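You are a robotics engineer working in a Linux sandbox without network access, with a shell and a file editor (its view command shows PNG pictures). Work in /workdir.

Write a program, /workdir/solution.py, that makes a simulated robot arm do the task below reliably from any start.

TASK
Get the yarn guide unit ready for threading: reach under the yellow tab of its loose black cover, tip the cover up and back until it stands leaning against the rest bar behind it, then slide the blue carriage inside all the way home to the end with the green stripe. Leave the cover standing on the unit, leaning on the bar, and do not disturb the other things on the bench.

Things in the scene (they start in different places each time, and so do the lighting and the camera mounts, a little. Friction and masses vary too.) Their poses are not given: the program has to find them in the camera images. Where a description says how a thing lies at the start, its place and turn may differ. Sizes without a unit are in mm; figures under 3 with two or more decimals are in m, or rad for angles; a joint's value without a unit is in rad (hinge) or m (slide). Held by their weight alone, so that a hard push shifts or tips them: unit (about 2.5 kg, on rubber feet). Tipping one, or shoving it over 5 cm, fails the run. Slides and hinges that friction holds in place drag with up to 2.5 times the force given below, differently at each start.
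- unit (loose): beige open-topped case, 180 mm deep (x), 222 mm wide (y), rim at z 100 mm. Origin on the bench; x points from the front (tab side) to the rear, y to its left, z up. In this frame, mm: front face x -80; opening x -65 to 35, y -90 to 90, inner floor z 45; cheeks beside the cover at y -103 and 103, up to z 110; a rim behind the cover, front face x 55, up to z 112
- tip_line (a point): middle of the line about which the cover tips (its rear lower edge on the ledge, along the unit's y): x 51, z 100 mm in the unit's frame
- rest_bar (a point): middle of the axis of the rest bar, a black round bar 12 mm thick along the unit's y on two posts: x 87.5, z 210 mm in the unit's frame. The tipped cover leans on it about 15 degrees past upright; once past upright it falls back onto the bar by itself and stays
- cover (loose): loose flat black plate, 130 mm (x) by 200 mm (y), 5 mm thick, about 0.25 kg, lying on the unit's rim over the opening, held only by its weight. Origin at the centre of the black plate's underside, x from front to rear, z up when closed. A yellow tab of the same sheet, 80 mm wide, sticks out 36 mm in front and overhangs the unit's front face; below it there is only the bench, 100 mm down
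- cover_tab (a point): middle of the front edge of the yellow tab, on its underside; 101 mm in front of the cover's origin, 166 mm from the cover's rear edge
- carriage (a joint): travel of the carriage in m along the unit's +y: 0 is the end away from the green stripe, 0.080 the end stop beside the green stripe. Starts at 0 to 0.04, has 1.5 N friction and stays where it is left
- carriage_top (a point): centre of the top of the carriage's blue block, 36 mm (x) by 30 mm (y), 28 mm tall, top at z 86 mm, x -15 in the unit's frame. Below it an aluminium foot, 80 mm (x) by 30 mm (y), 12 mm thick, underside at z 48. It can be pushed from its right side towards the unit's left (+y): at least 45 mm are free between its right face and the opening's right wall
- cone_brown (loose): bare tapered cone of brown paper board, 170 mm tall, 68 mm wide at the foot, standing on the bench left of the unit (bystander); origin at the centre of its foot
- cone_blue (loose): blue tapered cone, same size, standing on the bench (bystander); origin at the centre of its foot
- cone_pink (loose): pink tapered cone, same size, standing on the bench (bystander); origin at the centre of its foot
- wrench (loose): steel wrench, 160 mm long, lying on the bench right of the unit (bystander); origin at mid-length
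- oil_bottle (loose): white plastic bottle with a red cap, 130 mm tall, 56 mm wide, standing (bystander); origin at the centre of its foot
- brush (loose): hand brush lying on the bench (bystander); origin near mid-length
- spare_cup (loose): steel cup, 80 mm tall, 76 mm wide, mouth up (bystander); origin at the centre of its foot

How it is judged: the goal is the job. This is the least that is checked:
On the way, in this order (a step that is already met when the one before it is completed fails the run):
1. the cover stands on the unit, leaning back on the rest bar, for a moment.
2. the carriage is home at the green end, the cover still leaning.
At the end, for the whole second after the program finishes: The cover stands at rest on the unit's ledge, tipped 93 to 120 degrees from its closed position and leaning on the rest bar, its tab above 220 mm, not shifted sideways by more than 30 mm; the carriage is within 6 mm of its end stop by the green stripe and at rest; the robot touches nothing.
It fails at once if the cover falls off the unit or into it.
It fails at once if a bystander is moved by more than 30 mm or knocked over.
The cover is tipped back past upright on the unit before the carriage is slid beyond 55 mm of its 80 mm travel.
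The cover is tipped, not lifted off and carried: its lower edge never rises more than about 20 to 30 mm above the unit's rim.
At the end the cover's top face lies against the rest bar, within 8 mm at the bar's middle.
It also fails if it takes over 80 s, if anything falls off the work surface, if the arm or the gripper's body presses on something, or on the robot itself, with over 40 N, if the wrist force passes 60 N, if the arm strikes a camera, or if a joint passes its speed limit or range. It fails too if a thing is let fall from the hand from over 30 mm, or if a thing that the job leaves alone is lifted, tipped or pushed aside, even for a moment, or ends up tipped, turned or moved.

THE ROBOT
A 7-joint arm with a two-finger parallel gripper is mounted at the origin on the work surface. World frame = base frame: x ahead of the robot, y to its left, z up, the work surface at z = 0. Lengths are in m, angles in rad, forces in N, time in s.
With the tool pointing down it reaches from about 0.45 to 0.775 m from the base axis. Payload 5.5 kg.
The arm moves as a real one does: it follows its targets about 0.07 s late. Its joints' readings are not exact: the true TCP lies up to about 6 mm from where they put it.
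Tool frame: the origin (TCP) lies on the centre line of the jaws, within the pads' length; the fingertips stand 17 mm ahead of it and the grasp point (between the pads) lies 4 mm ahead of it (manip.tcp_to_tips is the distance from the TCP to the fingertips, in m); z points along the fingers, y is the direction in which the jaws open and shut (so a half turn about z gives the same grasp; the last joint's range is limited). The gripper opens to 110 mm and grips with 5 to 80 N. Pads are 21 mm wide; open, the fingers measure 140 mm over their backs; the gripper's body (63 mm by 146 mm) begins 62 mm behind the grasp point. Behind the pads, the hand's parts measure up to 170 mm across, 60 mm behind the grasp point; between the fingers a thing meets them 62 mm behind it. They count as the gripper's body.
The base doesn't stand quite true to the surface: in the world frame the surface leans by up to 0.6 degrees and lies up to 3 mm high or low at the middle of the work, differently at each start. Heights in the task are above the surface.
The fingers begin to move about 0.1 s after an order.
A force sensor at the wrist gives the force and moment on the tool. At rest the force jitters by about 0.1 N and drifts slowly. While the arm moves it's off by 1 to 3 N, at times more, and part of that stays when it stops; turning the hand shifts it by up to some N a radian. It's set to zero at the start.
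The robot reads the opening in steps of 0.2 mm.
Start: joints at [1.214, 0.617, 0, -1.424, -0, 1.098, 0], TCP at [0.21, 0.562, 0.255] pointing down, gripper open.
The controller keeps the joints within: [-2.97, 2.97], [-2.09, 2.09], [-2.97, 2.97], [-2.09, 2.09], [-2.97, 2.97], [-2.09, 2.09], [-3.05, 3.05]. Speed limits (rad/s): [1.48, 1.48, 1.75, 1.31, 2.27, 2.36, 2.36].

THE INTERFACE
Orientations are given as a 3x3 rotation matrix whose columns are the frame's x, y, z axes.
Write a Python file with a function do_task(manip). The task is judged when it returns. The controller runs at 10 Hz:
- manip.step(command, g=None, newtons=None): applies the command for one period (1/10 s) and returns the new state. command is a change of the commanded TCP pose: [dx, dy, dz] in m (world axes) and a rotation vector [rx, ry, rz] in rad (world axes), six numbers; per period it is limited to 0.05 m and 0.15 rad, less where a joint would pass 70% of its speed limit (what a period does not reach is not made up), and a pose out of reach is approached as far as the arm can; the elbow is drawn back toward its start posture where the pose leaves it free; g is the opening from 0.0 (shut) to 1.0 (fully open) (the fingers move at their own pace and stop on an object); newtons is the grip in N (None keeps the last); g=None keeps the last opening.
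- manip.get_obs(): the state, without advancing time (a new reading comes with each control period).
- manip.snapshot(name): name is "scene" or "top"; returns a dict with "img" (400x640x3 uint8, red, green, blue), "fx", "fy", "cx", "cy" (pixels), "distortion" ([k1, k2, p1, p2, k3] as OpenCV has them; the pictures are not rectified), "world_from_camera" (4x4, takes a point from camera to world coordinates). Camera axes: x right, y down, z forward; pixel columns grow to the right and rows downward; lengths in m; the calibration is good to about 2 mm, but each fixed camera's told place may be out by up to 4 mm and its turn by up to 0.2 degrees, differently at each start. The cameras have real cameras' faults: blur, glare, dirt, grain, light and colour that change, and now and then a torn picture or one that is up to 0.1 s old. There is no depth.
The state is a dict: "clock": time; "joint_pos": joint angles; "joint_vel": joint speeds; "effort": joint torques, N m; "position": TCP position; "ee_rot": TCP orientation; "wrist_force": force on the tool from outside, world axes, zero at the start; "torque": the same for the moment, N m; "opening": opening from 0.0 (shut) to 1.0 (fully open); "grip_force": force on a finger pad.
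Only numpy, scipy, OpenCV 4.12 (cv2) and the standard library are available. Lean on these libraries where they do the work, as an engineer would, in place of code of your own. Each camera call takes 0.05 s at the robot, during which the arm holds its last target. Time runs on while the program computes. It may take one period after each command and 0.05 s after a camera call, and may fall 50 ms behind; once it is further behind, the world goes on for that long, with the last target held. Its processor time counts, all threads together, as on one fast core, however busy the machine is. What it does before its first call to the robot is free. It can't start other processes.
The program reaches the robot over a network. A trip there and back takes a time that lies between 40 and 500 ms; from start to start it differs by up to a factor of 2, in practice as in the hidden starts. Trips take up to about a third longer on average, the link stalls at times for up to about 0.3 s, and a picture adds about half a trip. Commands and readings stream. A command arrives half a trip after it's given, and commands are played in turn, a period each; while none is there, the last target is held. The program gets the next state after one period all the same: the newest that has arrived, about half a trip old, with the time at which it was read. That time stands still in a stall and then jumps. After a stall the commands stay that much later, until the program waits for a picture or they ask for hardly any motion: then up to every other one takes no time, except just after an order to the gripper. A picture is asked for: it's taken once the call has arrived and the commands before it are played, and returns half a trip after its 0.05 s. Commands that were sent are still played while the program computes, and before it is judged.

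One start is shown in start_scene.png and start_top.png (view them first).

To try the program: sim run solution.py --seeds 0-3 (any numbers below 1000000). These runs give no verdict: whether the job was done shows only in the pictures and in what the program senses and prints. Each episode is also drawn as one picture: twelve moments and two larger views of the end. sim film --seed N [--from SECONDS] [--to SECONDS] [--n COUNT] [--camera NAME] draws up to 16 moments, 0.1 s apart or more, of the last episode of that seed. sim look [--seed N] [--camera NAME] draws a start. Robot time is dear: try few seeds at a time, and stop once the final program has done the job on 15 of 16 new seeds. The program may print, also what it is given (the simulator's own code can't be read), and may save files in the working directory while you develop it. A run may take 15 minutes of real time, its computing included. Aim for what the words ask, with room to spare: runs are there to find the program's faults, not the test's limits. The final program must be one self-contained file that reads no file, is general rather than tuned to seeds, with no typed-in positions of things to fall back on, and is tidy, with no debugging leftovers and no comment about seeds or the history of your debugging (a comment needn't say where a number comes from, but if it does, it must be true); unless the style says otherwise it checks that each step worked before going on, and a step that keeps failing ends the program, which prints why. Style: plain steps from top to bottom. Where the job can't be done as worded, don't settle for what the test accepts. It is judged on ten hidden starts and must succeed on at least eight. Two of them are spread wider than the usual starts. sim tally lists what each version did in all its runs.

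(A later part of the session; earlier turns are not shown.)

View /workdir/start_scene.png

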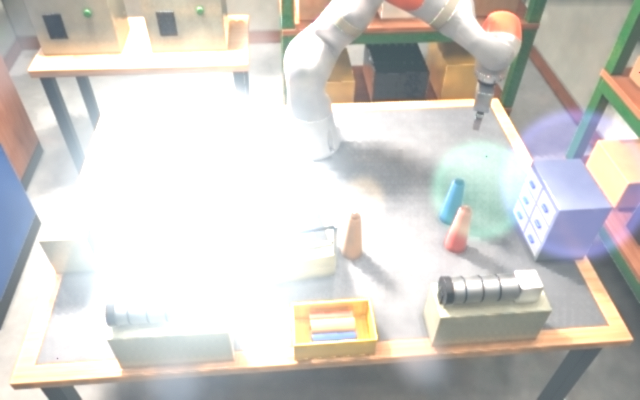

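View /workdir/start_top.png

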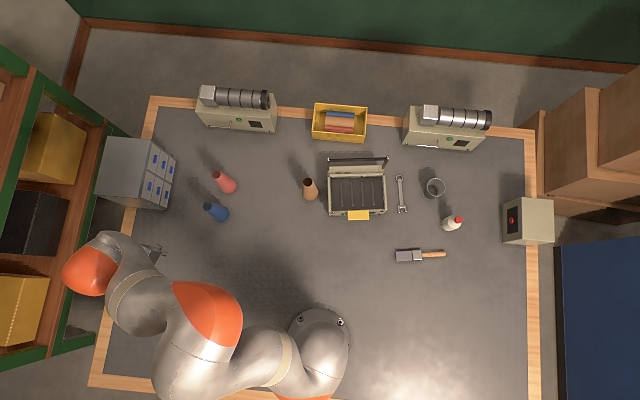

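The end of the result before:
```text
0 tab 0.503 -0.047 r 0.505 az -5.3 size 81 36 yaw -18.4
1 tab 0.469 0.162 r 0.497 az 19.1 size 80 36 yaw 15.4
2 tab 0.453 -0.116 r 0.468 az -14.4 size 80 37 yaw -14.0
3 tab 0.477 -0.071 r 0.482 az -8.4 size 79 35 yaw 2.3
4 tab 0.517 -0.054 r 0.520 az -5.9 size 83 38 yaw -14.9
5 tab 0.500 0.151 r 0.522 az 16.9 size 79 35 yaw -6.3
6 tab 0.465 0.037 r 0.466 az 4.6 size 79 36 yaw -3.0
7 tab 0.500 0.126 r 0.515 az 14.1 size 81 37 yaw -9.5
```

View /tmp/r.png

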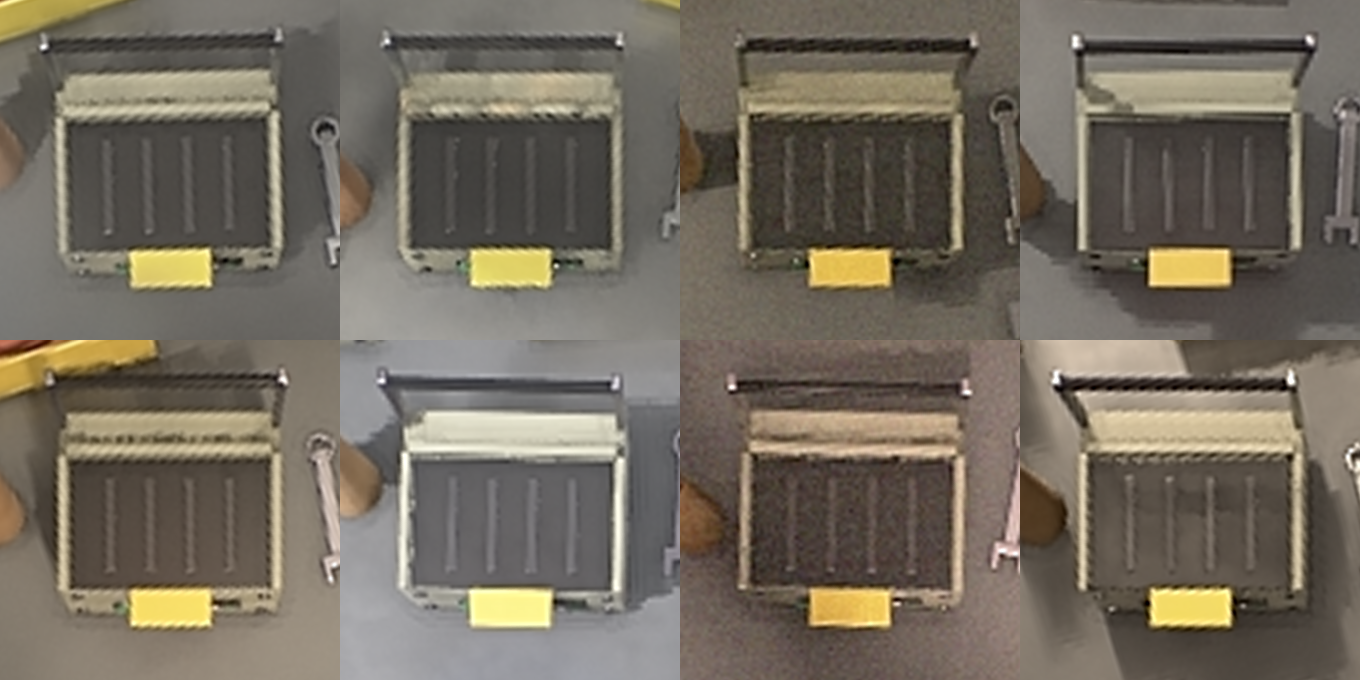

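```bash
cd /workdir; for s in $(seq 10 45); do sim look --seed $s --camera top; done | tail -2; python3 -c "
import cv2,numpy as np
t=[cv2.imread(f'pics/look_{i}.png')[100:330,150:510] for i in range(5,41)]
for k in range(2):
  cv2.imwrite(f'/tmp/l{k}.png',cv2.resize(np.vstack([np.hstack(t[k*18+i:k*18+i+3]) for i in range(0,18,3)]),None,fx=1.3,fy=1.3))
"
```

View /tmp/l0.png

View /tmp/l1.png

```text
picture: /workdir/pics/look_40.png
picture: /workdir/pics/look_41.png
[ WARN:0@0.025] global loadsave.cpp:275 findDecoder imread_('pics/look_5.png'): can't open/read file: check file path/integrity
Traceback (most recent call last):
  File "<string>", line 3, in <module>
    t=[cv2.imread(f'pics/look_{i}.png')[100:330,150:510] for i in range(5,41)]
       ~~~~~~~~~~~~~~~~~~~~~~~~~~~~~~~~^^^^^^^^^^^^^^^^^
TypeError: 'NoneType' object is not subscriptable
```

```text
The path /tmp/l0.png does not exist. Please provide a valid path.
```

```text
The path /tmp/l1.png does not exist. Please provide a valid path.
```

```bash
cd /workdir; python3 -c "
import cv2,numpy as np
t=[cv2.imread(f'pics/look_{i}.png')[100:330,150:510] for i in range(6,42)]
for k in range(2):
  cv2.imwrite(f'/tmp/l{k}.png',cv2.resize(np.vstack([np.hstack(t[k*18+i:k*18+i+3]) for i in range(0,18,3)]),None,fx=1.3,fy=1.3))
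"
```

View /tmp/l0.png

View /tmp/l1.png

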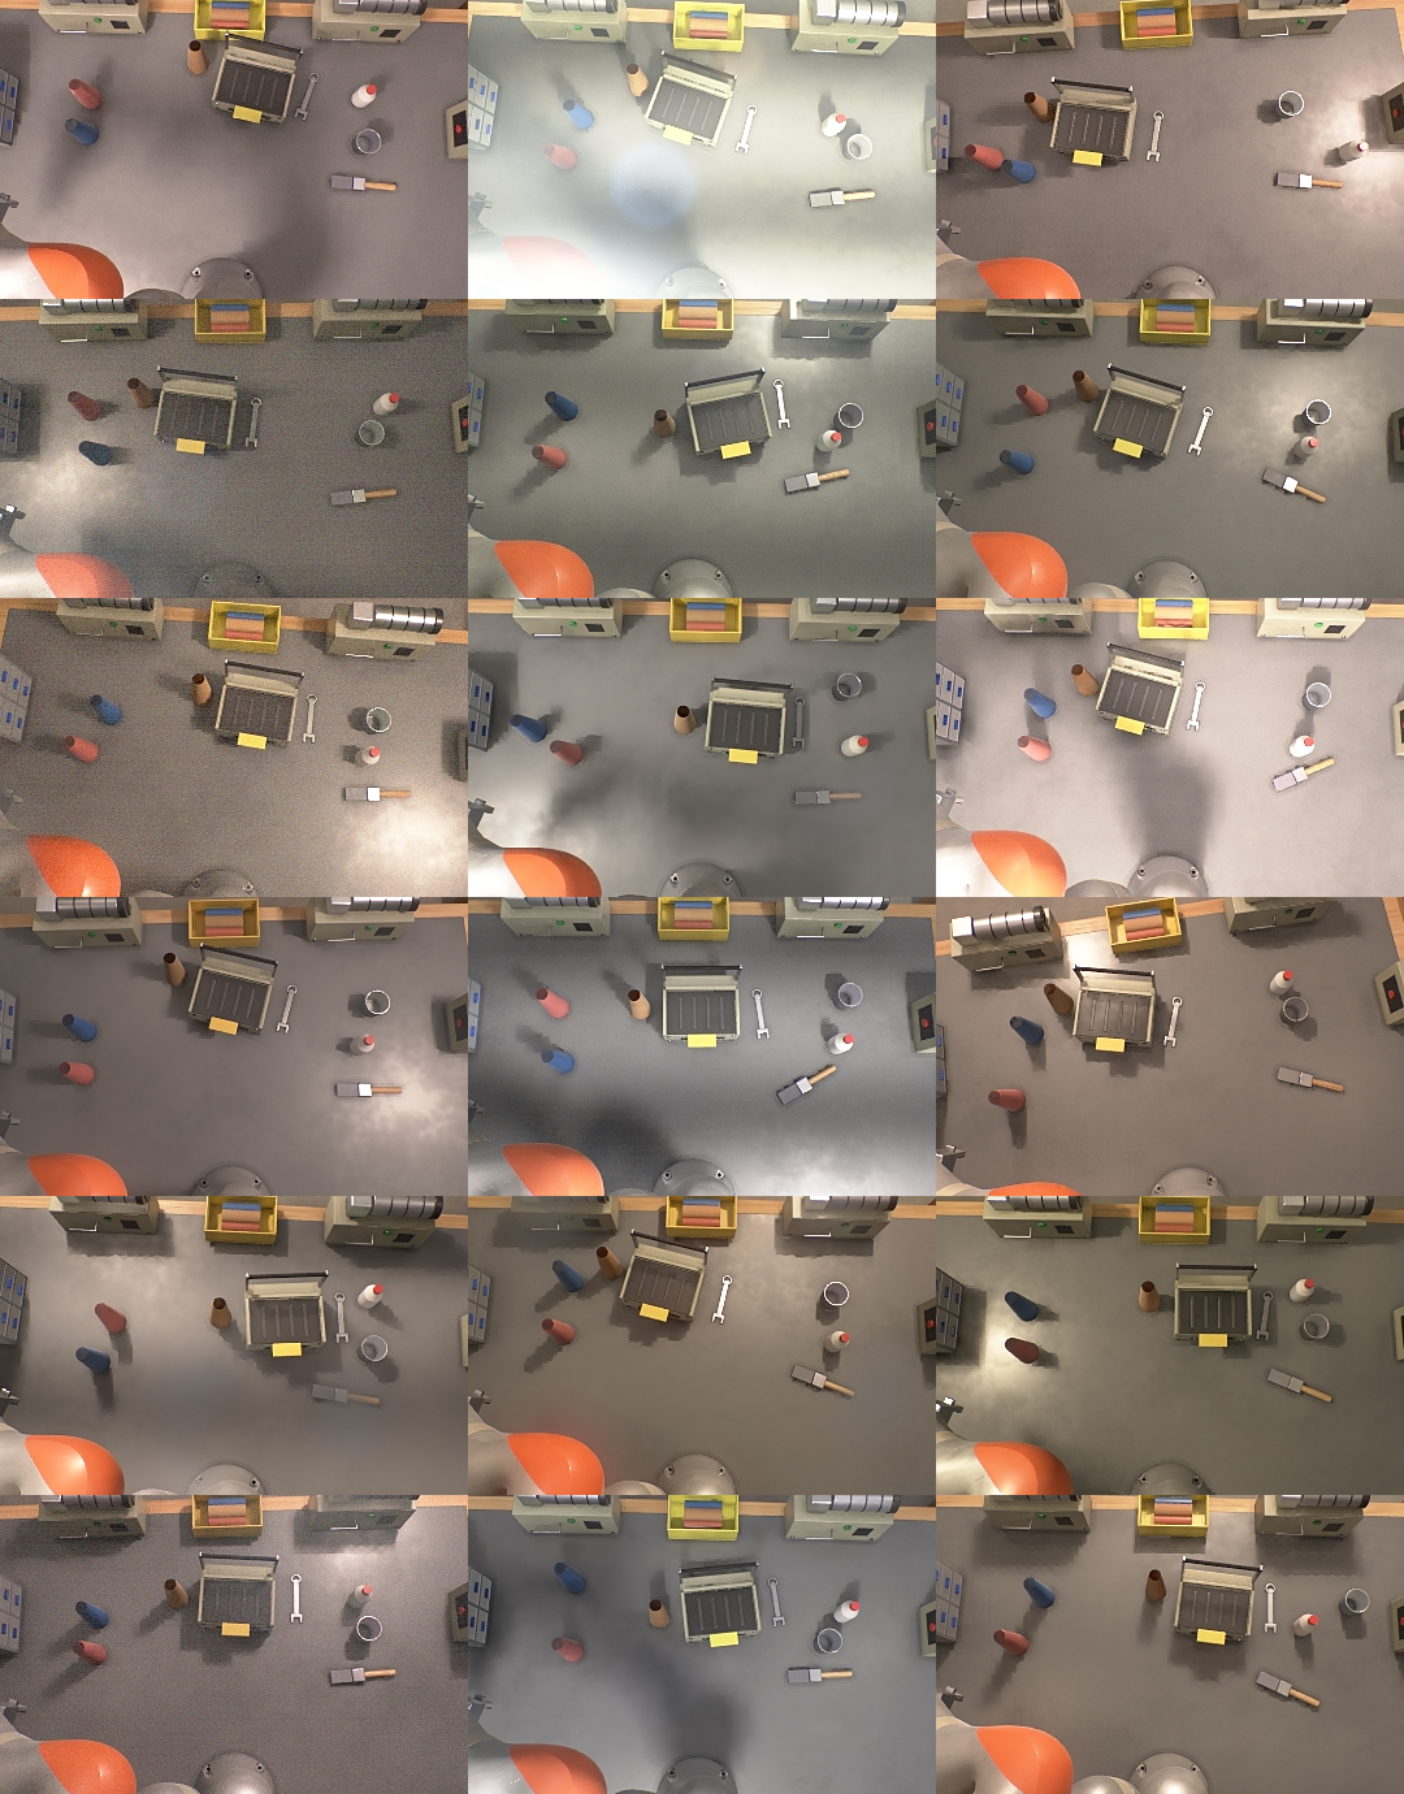

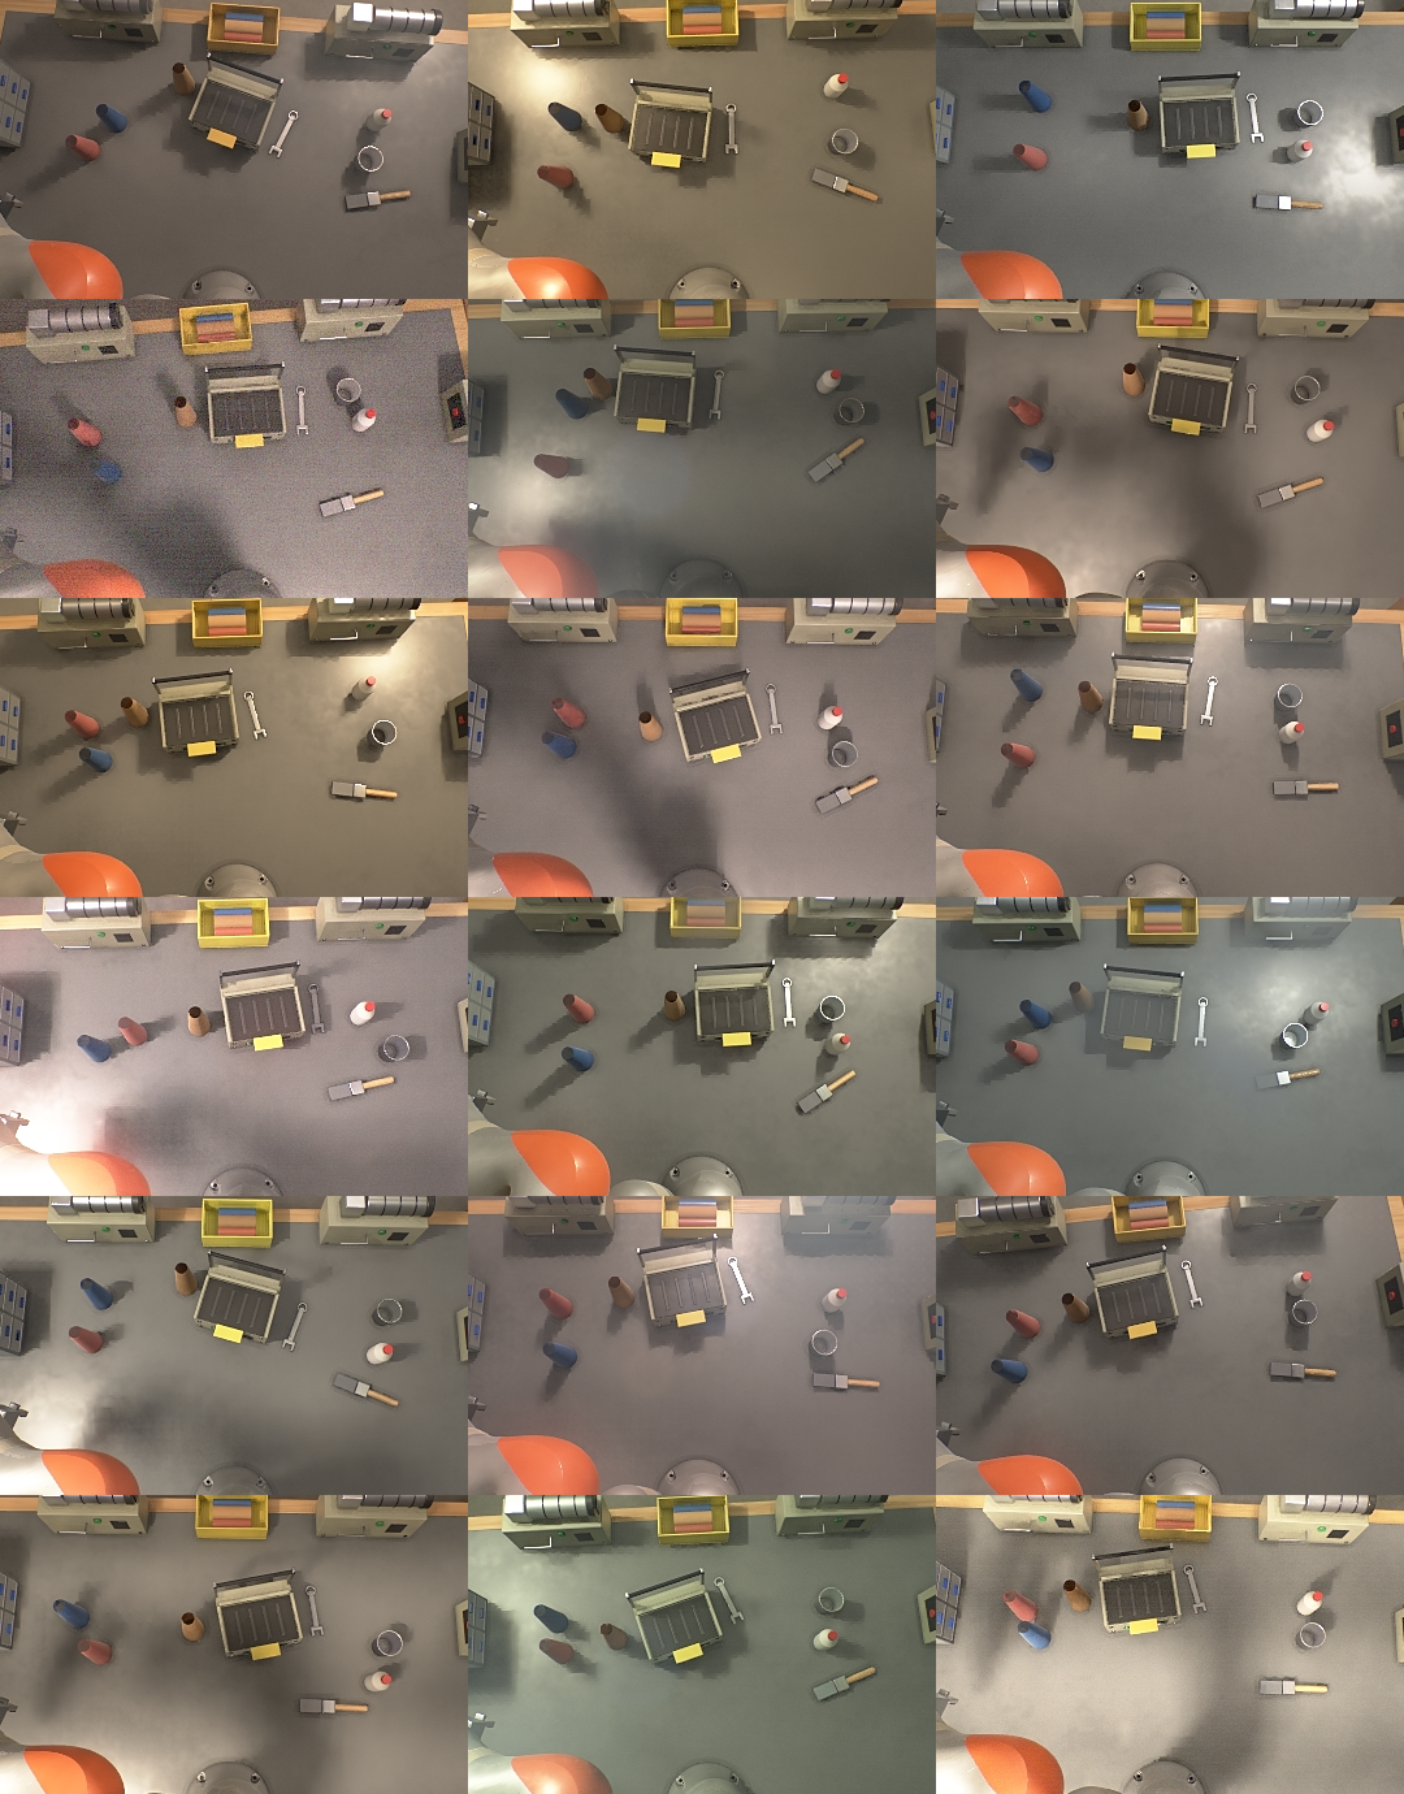

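```bash
cd /workdir; cat > solution.py <<'E'
"""Tip the yarn guide's cover back onto its rest bar, then slide the carriage home.

The tab lies too near the robot's base for a hand that points at it head-on, so the open hand
comes in from the side, nearly level, and lifts the tab on one finger. The shut fingers then push
the carriage until its end stop is felt. The top camera finds the unit and checks both steps.
Lengths are in m. Points are in the unit's frame unless they are called world points.
"""
from collections import namedtuple

import cv2
import numpy as np
from scipy import ndimage, optimize
from scipy.spatial.transform import Rotation, Slerp

# The unit, its cover and its carriage.
TIP_LINE = np.array([0.051, 0.0, 0.100])
BAR_X, BAR_Z = 0.0875, 0.210
COVER_TOP_Z, COVER_HALF_WIDTH = 0.105, 0.100
TAB_ROOT, TAB_END, TAB_HALF_WIDTH = 0.130, 0.166, 0.040  # root and end: from the tip line
OPENING_HALF_WIDTH = 0.090
BLOCK_X, BLOCK_TOP_Z, BLOCK_HALF_DEPTH, BLOCK_HALF_WIDTH = -0.015, 0.086, 0.018, 0.015
BLOCK_HOME_Y = 0.050

# The robot.
PERIOD = 0.1
SHOULDER = np.array([0.0, 0.0, 0.360])
WRIST_TO_TCP = 0.267
LEAST_REACH = 0.425  # shoulder to wrist, with the elbow a little short of its limit
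TCP_TO_TIPS, FINGER_HALF_WIDTH, OPEN_HALF_SPAN = 0.017, 0.0105, 0.070

# The hook under the tab.
HOOK_SLOPE = np.radians(20)
HOOK_X, HOOK_Y, HOOK_Z = -0.092, 0.018, 0.074
HOOK_RUN_IN = 0.045
HOOK_END_RADIUS, HOOK_END_ANGLE = 0.135, np.radians(97)

# The push on the carriage.
PUSH_LEAN = np.radians(15)
PUSH_X, PUSH_Z = -0.019, 0.072

TRAVEL_Z = 0.33
BUMP_FORCE, STOP_FORCE = 10.0, 7.0
TRIES = 3

Pose = namedtuple("Pose", "position rotation")


class StepFailed(Exception):
    """A step of the job did not work."""


def turn(axis, angle):
    return Rotation.from_euler(axis, angle)


def unit_pose(x, y, yaw):
    return Pose(np.array([x, y, 0.0]), turn("z", yaw))


def to_world(unit, points):
    return unit.rotation.apply(points) + unit.position


def about_tip_line(radius, angle, y):
    """The point at this distance from the tip line, on a cover that is tipped by this angle."""
    return TIP_LINE + [-radius * np.cos(angle), y, radius * np.sin(angle)]


# ---------------------------------------------------------------- seeing

class Picture:
    """The median of a few frames of the top camera, read at world points."""

    def __init__(self, manip, frames=3):
        shots = [manip.snapshot("top") for _ in range(frames)]
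        camera = shots[0]
        self.matrix = np.array([[camera["fx"], 0, camera["cx"]],
                                [0, camera["fy"], camera["cy"]], [0, 0, 1]])
        self.distortion = np.array(camera["distortion"], float)
        self.camera_from_world = np.linalg.inv(camera["world_from_camera"])
        image = np.median([shot["img"] for shot in shots], axis=0).astype(np.float32)
        red, green, blue = cv2.split(cv2.GaussianBlur(image, (0, 0), 0.6))
        self.channels = {"light": (red + green + blue) / 3,
                         "yellow": (red + green) / 2 - blue,
                         "blue": blue - red}

    def read(self, channel, points):
        pixels = cv2.projectPoints(
            points.reshape(-1, 3), cv2.Rodrigues(self.camera_from_world[:3, :3])[0],
            self.camera_from_world[:3, 3], self.matrix, self.distortion)[0].reshape(-1, 2)
        values = ndimage.map_coordinates(self.channels[channel], pixels.T[::-1],
                                         order=1, mode="nearest")
        return values.reshape(points.shape[:-1])

    def contrasts(self, channel, unit, edges):
        """For each edge, by how much its high side exceeds its low side."""
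        values = self.read(channel, to_world(unit, edges.reshape(-1, 3)))
        high, low = values.reshape(edges.shape[:-1]).mean(axis=-1).T
        return high - low


def edge(start, end, towards_high, offset=0.0035):
    """Two rows of points along an edge: one on its high side and one on its low side."""
    line = np.linspace(start, end, 16)
    shift = offset * np.asarray(towards_high) / np.linalg.norm(towards_high)
    return np.array([line + shift, line - shift])


def outline(centre, half_u, half_v):
    """The four edges of a rectangle that is high inside."""
    centre, half_u, half_v = np.array([centre, half_u, half_v])
    return np.array([edge(centre + out - 0.8 * along, centre + out + 0.8 * along, -out)
                     for out, along in ((half_u, half_v), (-half_u, half_v),
                                        (half_v, half_u), (-half_v, half_u))])


def tab_outline(angle, y=0.0, raised=0.0):
    root, end = (about_tip_line(radius, angle, y) for radius in (TAB_ROOT, TAB_END))
    return outline((root + end) / 2 + [0, 0, raised], (end - root) / 2, [0, TAB_HALF_WIDTH, 0])


def dark_part_edges():
    """Where the closed black cover meets the cheeks and the rim, and both sides of the bar."""
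    side, rear, z = COVER_HALF_WIDTH + 0.001, TIP_LINE[0] + 0.001, COVER_TOP_Z
    return np.array(
        [edge([-0.07, s * side, z], [0.045, s * side, z], [0, s, 0]) for s in (1, -1)]
        + [edge([rear, -0.09, z], [rear, 0.09, z], [1, 0, 0])]
        + [edge([BAR_X + s * 0.006, -0.09, BAR_Z], [BAR_X + s * 0.006, 0.09, BAR_Z], [s, 0, 0])
           for s in (1, -1)])


def find_unit(picture):
    """Fit the closed unit's edges around each yellow patch; None if no fit is convincing."""
    tab, dark = tab_outline(0.0, raised=COVER_TOP_Z - TIP_LINE[2]), dark_part_edges()
    tab_x = TIP_LINE[0] - (TAB_ROOT + TAB_END) / 2

    def unit_behind(x, y, yaw):
        return unit_pose(x - tab_x * np.cos(yaw), y - tab_x * np.sin(yaw), yaw)

    def contrasts(guess):
        unit = unit_behind(*guess)
        return np.r_[picture.contrasts("yellow", unit, tab), picture.contrasts("light", unit, dark)]

    def misfit(guess):
        return -np.arcsinh(contrasts(guess) / 10).sum()

    cell = 0.004
    bench = np.mgrid[0.30:0.76:cell, -0.44:0.44:cell, COVER_TOP_Z:1:1].reshape(3, -1).T
    yellow = picture.read("yellow", bench).reshape(len(np.unique(bench[:, 0])), -1)
    patches = ndimage.gaussian_filter(yellow, 4) - ndimage.gaussian_filter(yellow, 12)
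    peaks = np.flatnonzero(patches == ndimage.maximum_filter(patches, 15))
    peaks = peaks[np.argsort(-patches.flat[peaks])[:8]]
    guesses = [min(([x, y, yaw] for yaw in np.radians(np.arange(-60, 61, 4))), key=misfit)
               for x, y, _ in bench[peaks]]
    steps = np.vstack([np.zeros(3), np.diag([cell, cell, 0.04])])
    fits = [optimize.minimize(misfit, guess, method="Nelder-Mead",
                              options={"initial_simplex": guess + steps, "xatol": 2e-4, "fatol": 0.01})
            for guess in sorted(guesses, key=misfit)[:3]]
    best = min(fits, key=lambda fit: fit.fun).x
    seen = contrasts(best) > 4
    return unit_behind(*best) if seen[:4].all() and seen[4:].sum() >= 3 else None


def best_match(picture, channel, unit, shapes):
    """The key of the outline that matches the picture best; None if none does."""
    found = {key: picture.contrasts(channel, unit, edges) for key, edges in shapes.items()}
    best = max(found, key=lambda key: found[key].sum())
    return best if np.sum(found[best] > 4) >= 3 else None


def find_cover_angle(picture, unit):
    """How far the cover is tipped, in degrees, going by its tab."""
    shapes = {angle: tab_outline(np.radians(angle)) for angle in range(0, 125)}
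    return best_match(picture, "yellow", unit, shapes)


def find_block(picture, unit):
    """The y of the middle of the carriage's blue block."""
    shapes = {y: outline([BLOCK_X, y, BLOCK_TOP_Z], [BLOCK_HALF_DEPTH, 0, 0], [0, BLOCK_HALF_WIDTH, 0])
              for y in np.arange(-0.060, 0.075, 0.0005)}
    return best_match(picture, "blue", unit, shapes)


def look_for(manip, what, finder, *args):
    for _ in range(TRIES):
        found = finder(Picture(manip), *args)
        if found is not None:
            return found
    raise StepFailed(f"the top camera does not show {what}")


# ---------------------------------------------------------------- moving

def wrist_of(pose):
    return pose.position - pose.rotation.apply([0, 0, WRIST_TO_TCP])


def bearing(point):
    return np.arctan2(point[1], point[0])


def shifted(pose, shift):
    return Pose(pose.position + shift, pose.rotation)


def within_reach(pose):
    """The pose, moved away from the base if the elbow could not fold far enough for it."""
    x, y, z = wrist_of(pose) - SHOULDER
    radius = np.hypot(x, y)
    lack = np.sqrt(max(LEAST_REACH ** 2 - z ** 2, 0.0)) - radius
    return shifted(pose, max(lack, 0.0) * np.array([x, y, 0.0]) / radius)


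def eased(seconds):
    """Shares of a move, one for each period, with a soft start and stop."""
    count = max(int(np.ceil(seconds / PERIOD)), 3)
    return (1 - np.cos(np.linspace(0, np.pi, count + 1)[1:])) / 2


class Arm:
    """Streams poses to the robot and keeps track of the one last commanded."""

    def __init__(self, manip):
        self.manip = manip
        self.state = manip.get_obs()
        self.target = self.pose()

    def pose(self):
        return Pose(np.array(self.state["position"]), Rotation.from_matrix(self.state["ee_rot"]))

    def force(self):
        return np.array(self.state["wrist_force"])

    def send(self, pose, opening=None):
        command = np.r_[pose.position - self.target.position,
                        (pose.rotation * self.target.rotation.inv()).as_rotvec()]
        self.state = self.manip.step(command, g=opening)
        self.target = pose

    def wait(self, seconds):
        for _ in range(round(seconds / PERIOD)):
            self.send(self.target)

    def holding(self):
        """Yield the target until fresh readings show that the arm has come to rest."""
        still = 0
        for count in range(30):
            before = self.state
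            yield self.target
            if self.state["clock"] > before["clock"]:
                still = still + 1 if np.abs(self.state["joint_vel"]).max() < 0.01 else 0
            if still >= 2 and count >= 4:
                return

    def follow(self, path, limit=BUMP_FORCE):
        """Run along a path and come to rest. On a bump, back off along it and return False."""
        free, trail = self.force(), [self.target]
        for poses in (path, self.holding()):
            for pose in poses:
                self.send(pose)
                trail.append(pose)
                if np.linalg.norm(self.force() - free) > limit:
                    self.back_off(trail)
                    return False
        return True

    def back_off(self, trail):
        here = self.pose().position
        nearest = np.argmin([np.linalg.norm(pose.position - here) for pose in trail])
        self.send(trail[max(nearest - 3, 0)])
        for pose in self.holding():
            self.send(pose)

    def line(self, goal, speed):
        """A straight path from the target to the goal, with the goal's orientation."""
        way = goal.position - self.target.position
        return [shifted(goal, (share - 1) * way) for share in eased(np.linalg.norm(way) / speed)]

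    def swing(self, goal, speed=0.22, rate=0.6):
        """A path on which the wrist goes round the base while the hand turns."""
        ends = (self.target, goal)
        first, last = (np.array([bearing(w), np.hypot(w[0], w[1]), w[2]]) for w in map(wrist_of, ends))
        hands = [turn("z", -place[0]) * pose.rotation for place, pose in zip((first, last), ends)]
        blend = Slerp([0, 1], Rotation.concatenate(hands))
        seconds = max(abs(last[0] - first[0]) / rate, np.linalg.norm((last - first)[1:]) / speed,
                      (hands[1] * hands[0].inv()).magnitude() / rate / 1.3)
        path = []
        for share in eased(seconds):
            angle, radius, z = first + share * (last - first)
            rotation = turn("z", angle) * blend(share)
            wrist = np.array([radius * np.cos(angle), radius * np.sin(angle), z])
            path.append(within_reach(Pose(wrist + rotation.apply([0, 0, WRIST_TO_TCP]), rotation)))
        return path

    def go(self, path, what, limit=BUMP_FORCE):
        """Run along a free path, make up what the arm fell short of, and check that it arrived."""
        goal = path[-1]
        for _ in range(TRIES):
            if not self.follow(path, limit):
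                raise StepFailed(f"the hand bumped into something while {what}")
            pose = self.pose()
            if (np.linalg.norm(pose.position - goal.position) < 0.0015
                    and (pose.rotation * goal.rotation.inv()).magnitude() < 0.01):
                return
            self.target = pose
            path = self.swing(goal, speed=0.05, rate=0.2)
        raise StepFailed(f"the arm fell short of its goal while {what}")

    def feel_along(self, direction, distance, speed, limit):
        """Creep on until the force against the motion passes the limit; False if it never does."""
        start, free = self.target, self.force()
        gone = 0.0
        for _ in range(int(2 * distance / speed / PERIOD) + 10):
            reached = (self.pose().position - start.position) @ direction
            if (free - self.force()) @ direction > limit:
                self.send(shifted(start, (reached - 0.002) * direction))
                return True
            if reached > distance - 0.0005:
                break
            gone = max(gone, min(gone + speed * PERIOD, reached + 0.6 * speed + 0.001, distance))
            self.send(shifted(start, gone * direction))
        return False


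def hand_rotation(heading, tilt):
    """The hand raised from pointing down by the tilt, towards the heading, with its jaws level."""
    return turn("z", heading) * turn("y", np.pi - tilt)


def hand_pose(unit, rotation, hand_point, point):
    """The world pose that puts a point of the hand on a point of the unit."""
    rotation = unit.rotation * rotation
    return Pose(to_world(unit, point) - rotation.apply(hand_point), rotation)


class Hook:
    """Poses of the open hand, given by the upper outer corner of the fingertip nearer the unit.

    side is 1 for a hand on the unit's left and -1 on its right; skew is the angle between the
    fingers and the unit's x, seen from above.
    """

    def __init__(self, unit, side, skew):
        self.unit, self.side, self.skew = unit, side, skew
        self.rotation = hand_rotation(-side * skew, np.pi / 2 - HOOK_SLOPE)
        self.corner = np.array([-FINGER_HALF_WIDTH, side * OPEN_HALF_SPAN, TCP_TO_TIPS])

    def at(self, point):
        return hand_pose(self.unit, self.rotation, self.corner, point)

    def under_tab(self, back=0.0, z=HOOK_Z):
        return self.at([HOOK_X - back * np.cos(self.skew),
                        self.side * (HOOK_Y + back * np.sin(self.skew)), z])

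    def on_arc(self, share):
        """The arc tightens a little, so that the finger's drag keeps the cover against the rim."""
        out, up = TIP_LINE[0] - HOOK_X, HOOK_Z - TIP_LINE[2]
        first = np.array([np.hypot(out, up), np.arctan2(up, out)])
        radius, angle = first + share * ([HOOK_END_RADIUS, HOOK_END_ANGLE] - first)
        return self.at(about_tip_line(radius, angle, self.side * HOOK_Y))

    def reachable(self):
        poses = [self.under_tab(HOOK_RUN_IN)] + [self.on_arc(s) for s in np.linspace(0, 0.6, 7)]
        return all(np.linalg.norm(wrist_of(pose) - SHOULDER) >= LEAST_REACH for pose in poses)


def choose_hook(unit):
    """The least skewed hook in reach, which keeps the wrist well short of the other things."""
    inward = -1 if unit.position[1] > 0 else 1
    for skew in np.radians(np.arange(36, 83, 2)):
        for side in (inward, -inward):
            hook = Hook(unit, side, skew)
            if hook.reachable():
                return hook
    raise StepFailed("the tab is too near the robot's base to get a finger under it")


def pusher_pose(unit, side, y, z):
    """The shut fingers with their left face at y, the hand leaning away from the cover."""
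    rotation = turn("y", -PUSH_LEAN) * hand_rotation(-side * np.pi / 2, 0.0)
    return hand_pose(unit, rotation, [0, 0, TCP_TO_TIPS], [PUSH_X, y - FINGER_HALF_WIDTH, z])


def lookout_pose(unit, side):
    """A pose beside the unit from which the arm hides none of it from the top camera."""
    angle = bearing(unit.position) + side * np.radians(40)
    return Pose(turn("z", angle).apply([0.52, 0, TRAVEL_Z]), hand_rotation(angle - side * np.pi / 2, 0.0))


# ---------------------------------------------------------------- the job

def is_leaning(angle):
    return 100 <= angle <= 112


def reach_under_tab(arm, hook):
    over = within_reach(hook.under_tab(HOOK_RUN_IN, z=0.26))
    arm.go(arm.line(shifted(arm.target, [0, 0, TRAVEL_Z - arm.target.position[2]]), 0.12), "rising")
    arm.go(arm.swing(over), "going to the unit", limit=2 * BUMP_FORCE)
    arm.go(arm.swing(hook.under_tab(HOOK_RUN_IN), speed=0.08), "going down beside the tab")
    arm.go(arm.line(hook.under_tab(), 0.025), "reaching under the tab")


def tip_cover(manip, arm, hook):
    arm.go([hook.on_arc(share) for share in eased(6.0)], "tipping the cover")
    for _ in range(TRIES):
        angle = look_for(manip, "the cover's tab", find_cover_angle, hook.unit)
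        print(f"cover at {angle} degrees")
        if is_leaning(angle):
            break
        if not 75 < angle < 100:
            raise StepFailed(f"the cover is at {angle} degrees after tipping it")
        arm.go(arm.line(shifted(arm.target, hook.unit.rotation.apply([0.006, 0, 0])), 0.01),
               "nudging the cover")
    else:
        raise StepFailed("the cover does not fall back onto the bar")
    arm.go(arm.line(shifted(arm.target, hook.unit.rotation.apply([-0.07, 0, 0.05])), 0.08),
           "leaving the cover")


def push_carriage(arm, unit, side, block_y):
    face, home = block_y - BLOCK_HALF_WIDTH, BLOCK_HOME_Y - BLOCK_HALF_WIDTH
    entry = max((face - OPENING_HALF_WIDTH) / 2 + FINGER_HALF_WIDTH, face - 0.020)
    left, down = unit.rotation.apply([0, 1, 0]), np.array([0, 0, -1.0])
    arm.go(arm.swing(within_reach(pusher_pose(unit, side, entry, 0.29))), "going over the opening")
    arm.go(arm.line(pusher_pose(unit, side, entry, 0.118), 0.10), "going down to the opening")
    if arm.feel_along(down, 0.118 - PUSH_Z, 0.012, BUMP_FORCE):
        raise StepFailed("the fingers do not fit in beside the carriage")
    arm.go(arm.line(pusher_pose(unit, side, home - 0.012, PUSH_Z), 0.025), "pushing the carriage")
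    stopped = arm.feel_along(left, 0.026, 0.003, STOP_FORCE)
    arm.go(arm.line(shifted(arm.target, -0.010 * left), 0.02), "letting go of the carriage", limit=40)
    arm.go(arm.line(shifted(arm.target, (PUSH_Z - 0.29) * down), 0.11), "leaving the opening")
    return stopped


def do_task(manip):
    arm = Arm(manip)
    try:
        unit = look_for(manip, "the unit", find_unit)
        hook = choose_hook(unit)
        print(unit.position, np.degrees(unit.rotation.as_rotvec()[2]), hook.side, np.degrees(hook.skew))
        reach_under_tab(arm, hook)
        tip_cover(manip, arm, hook)

        lookout = lookout_pose(unit, hook.side)
        arm.send(arm.target, opening=0.0)
        arm.go(arm.swing(lookout), "clearing the view", limit=2 * BUMP_FORCE)
        block_y = look_for(manip, "the carriage", find_block, unit)
        print("block", block_y)
        stopped = push_carriage(arm, unit, hook.side, block_y)
        arm.go(arm.swing(lookout), "clearing the view")
        block_y = look_for(manip, "the carriage", find_block, unit)
        angle = look_for(manip, "the cover's tab", find_cover_angle, unit)
        print("block", block_y, stopped, angle)
    except StepFailed as reason:
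        print(f"Stopped: {reason}.")
E
cat > dev/vis.py <<'E'
import sys,pickle,time,numpy as np;sys.path.insert(0,'.')
import solution as S
class M:
    def __init__(s,l):s.l=l;s.i=0
    def snapshot(s,n):s.i+=1;return s.l[(s.i-1)%len(s.l)]
for k in range(8):
    d=pickle.load(open(f'data/s{k}.pkl','rb'));t=time.process_time()
    p=S.Picture(M(d['top']));u=S.find_unit(p);t=time.process_time()-t
    h=S.choose_hook(u)
    print(k,u.position.round(4),np.degrees(u.rotation.as_rotvec()[2]).round(1),'%.2fs'%t,p.contrasts('yellow',u,S.tab_outline(0,raised=.005)).round(),p.contrasts('light',u,S.dark_part_edges()).round(),h.side,np.degrees(h.skew).round(),S.wrist_of(h.under_tab(.045)).round(3),S.find_cover_angle(p,u))
E
python3 dev/vis.py
cat > dev/kin.py <<'E'
import sys,numpy as np;sys.path.insert(0,'.')
import solution as S
from scipy.spatial.transform import Rotation as Ro
AX=['z','y','z','-y','z','y','z'];D=[.36,0,.42,0,.4,0,.267]
q0=np.array([1.214,.6173,0,-1.4244,0,1.0983,0]);lim=np.array([2.97,2.09,2.97,2.09,2.97,2.09,3.05]);vl=np.array([1.48,1.48,1.75,1.31,2.27,2.36,2.36])
def fk(q):
    R=np.eye(3);p=np.zeros(3);A=[];P=[]
    for a,d,x in zip(AX,D,q):
        v=np.array([0,0,1.]) if a=='z' else np.array([0,1. if a=='y' else -1,0])
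        A.append(R@v);P.append(p.copy());R=R@Ro.from_rotvec(v*x).as_matrix();p=p+R[:,2]*d
    return p,R,np.array([np.r_[np.cross(a,p-o),a] for a,o in zip(A,P)]).T,P
class Sim:
    def __init__(s):s.q=q0.copy();s.t=0;s.v=np.zeros(7);s.log=[]
    def get_obs(s):
        p,R,_,_=fk(s.q);return dict(position=p,ee_rot=R,clock=s.t,joint_vel=s.v*0,wrist_force=np.zeros(3))
    def step(s,c,g=None):
        p,R,J,_=fk(s.q);pt=p+c[:3];Rt=Ro.from_rotvec(c[3:]).as_matrix()@R;q=s.q.copy()
        q+=0.05*(np.eye(7)-np.linalg.pinv(J)@J)@(q0-q)
        for i in range(3):
            p,R,J,P=fk(q);q+=np.linalg.pinv(J)@np.r_[pt-p,Ro.from_matrix(Rt@R.T).as_rotvec()]
        s.v=(q-s.q)*10;s.q=q;s.t+=.1;s.log.append(np.r_[abs(q)/lim,abs(s.v)/vl,np.linalg.norm(c[:3]),np.linalg.norm(c[3:]),P[3][2]]);return s.get_obs()
np.set_printoptions(precision=2,suppress=True,linewidth=200)
if __name__=='__main__':
  for x,y,yaw in [(.55,0,0),(.53,0,0),(.55,.18,-20),(.55,.18,25),(.55,-.15,20),(.55,-.15,-20),(.64,0,10),(.66,.2,-25),(.52,-.2,30)]:
    u=S.unit_pose(x,y,np.radians(yaw));m=Sim()
    S.look_for=lambda manip,what,f,*a:{S.find_unit:u,S.find_cover_angle:105,S.find_block:-.02}[f]
    S.print=lambda *a:print('   ',*a) if 'Stop' in str(a[0]) or len(a)==4 and not isinstance(a[0],str) else None
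    S.do_task(m)
    if m.log:L=np.array(m.log);print(round(m.t),L[:,:7].max(0),L[:,7:14].max(0),L[:,14:16].max(0),L[:,16].min(),'q6min',L[:,5].min().round(2))
E
python3 dev/kin.py
```

```text
0 [ 0.5967 -0.0756  0.    ] -16.8 0.51s [50. 57. 48. 55.] [72. 83. 66. 45. 23.] 1 52.0 [0.334 0.237 0.161] 0
1 [0.5642 0.1881 0.    ] 15.0 0.41s [54. 57. 53. 53.] [68. 69. 56. 51. 29.] 1 62.0 [0.204 0.365 0.161] 0
2 [ 0.5474 -0.1401  0.    ] -14.1 0.38s [57. 61. 57. 61.] [71. 85. 41. 55. 52.] 1 70.0 [0.361 0.207 0.161] 1
3 [ 0.5737 -0.065   0.    ] 3.3 0.44s [59. 57. 56. 55.] [74. 84. 34. 59. 67.] -1 56.0 [ 0.261 -0.324  0.161] 2
4 [ 0.6122 -0.0789  0.    ] -14.8 0.44s [51. 56. 51. 49.] [87. 85. 80. 27. 18.] 1 52.0 [0.339 0.224 0.161] 0
5 [0.5962 0.1388 0.    ] -7.3 0.38s [53. 52. 46. 47.] [ 77. 109.  68.  68.  45.] 1 38.0 [0.236 0.343 0.161] 1
6 [0.5637 0.0296 0.    ] -4.6 0.42s [52. 57. 53. 54.] [69. 90. 86. 32.  9.] 1 62.0 [0.284 0.316 0.161] 0
7 [0.5966 0.1102 0.    ] -9.2 0.42s [57. 55. 58. 63.] [76. 77. 27. 72. 95.] 1 40.0 [0.249 0.335 0.161] 0
    [0.55 0.   0.  ] 0.0 1 74.0
46 [0.57 0.8  0.48 0.98 0.32 0.6  0.66] [0.51 0.54 0.44 0.29 0.22 0.22 0.56] [0.05 0.14] 0.3213528957271319 q6min 0.19
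    [0.53 0.   0.  ] 0.0 1 76.0
46 [0.57 0.79 0.48 0.98 0.33 0.6  0.67] [0.45 0.54 0.42 0.3  0.22 0.23 0.56] [0.05 0.14] 0.32853190233553115 q6min 0.17
    [0.55 0.18 0.  ] -20.0 1 36.0
45 [0.62 0.76 0.47 0.92 0.3  0.6  0.67] [0.34 0.57 0.39 0.2  0.21 0.19 0.54] [0.05 0.2 ] 0.3508380142058495 q6min 0.23
    [0.55 0.18 0.  ] 24.999999999999996 -1 59.99999999999999
45 [0.41 0.53 0.16 0.98 0.42 0.67 0.98] [0.8  0.21 0.3  0.32 0.51 0.23 0.72] [0.05 0.13] 0.5514542398343871 q6min 0.16
    [ 0.55 -0.15  0.  ] 20.0 -1 36.0
46 [0.41 0.53 0.24 0.91 0.46 0.76 0.96] [0.69 0.2  0.5  0.21 0.47 0.2  0.52] [0.05 0.19] 0.545898249239521 q6min 0.18
    [ 0.55 -0.15  0.  ] -20.0 1 64.0
45 [0.49 0.82 0.49 0.98 0.33 0.6  0.62] [0.51 0.58 0.5  0.31 0.22 0.25 0.56] [0.05 0.15] 0.302514581478731 q6min 0.22
    [0.64 0.   0.  ] 10.0 -1 46.0
45 [0.41 0.53 0.26 0.98 0.57 0.7  1.  ] [0.79 0.21 0.35 0.28 0.58 0.22 0.66] [0.06 0.14] 0.5501731382693831 q6min 0.21
    [0.66 0.2  0.  ] -24.999999999999996 1 36.0
46 [0.51 0.75 0.4  0.77 0.25 0.6  0.7 ] [0.48 0.57 0.4  0.4  0.19 0.16 0.5 ] [0.06 0.19] 0.3628954940437817 q6min 0.32
    [ 0.52 -0.2   0.  ] 29.999999999999996 -1 36.0
47 [0.42 0.58 0.28 0.92 0.33 0.83 0.94] [0.68 0.23 0.49 0.16 0.36 0.2  0.47] [0.04 0.18] 0.5112236011440499 q6min 0.22
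```

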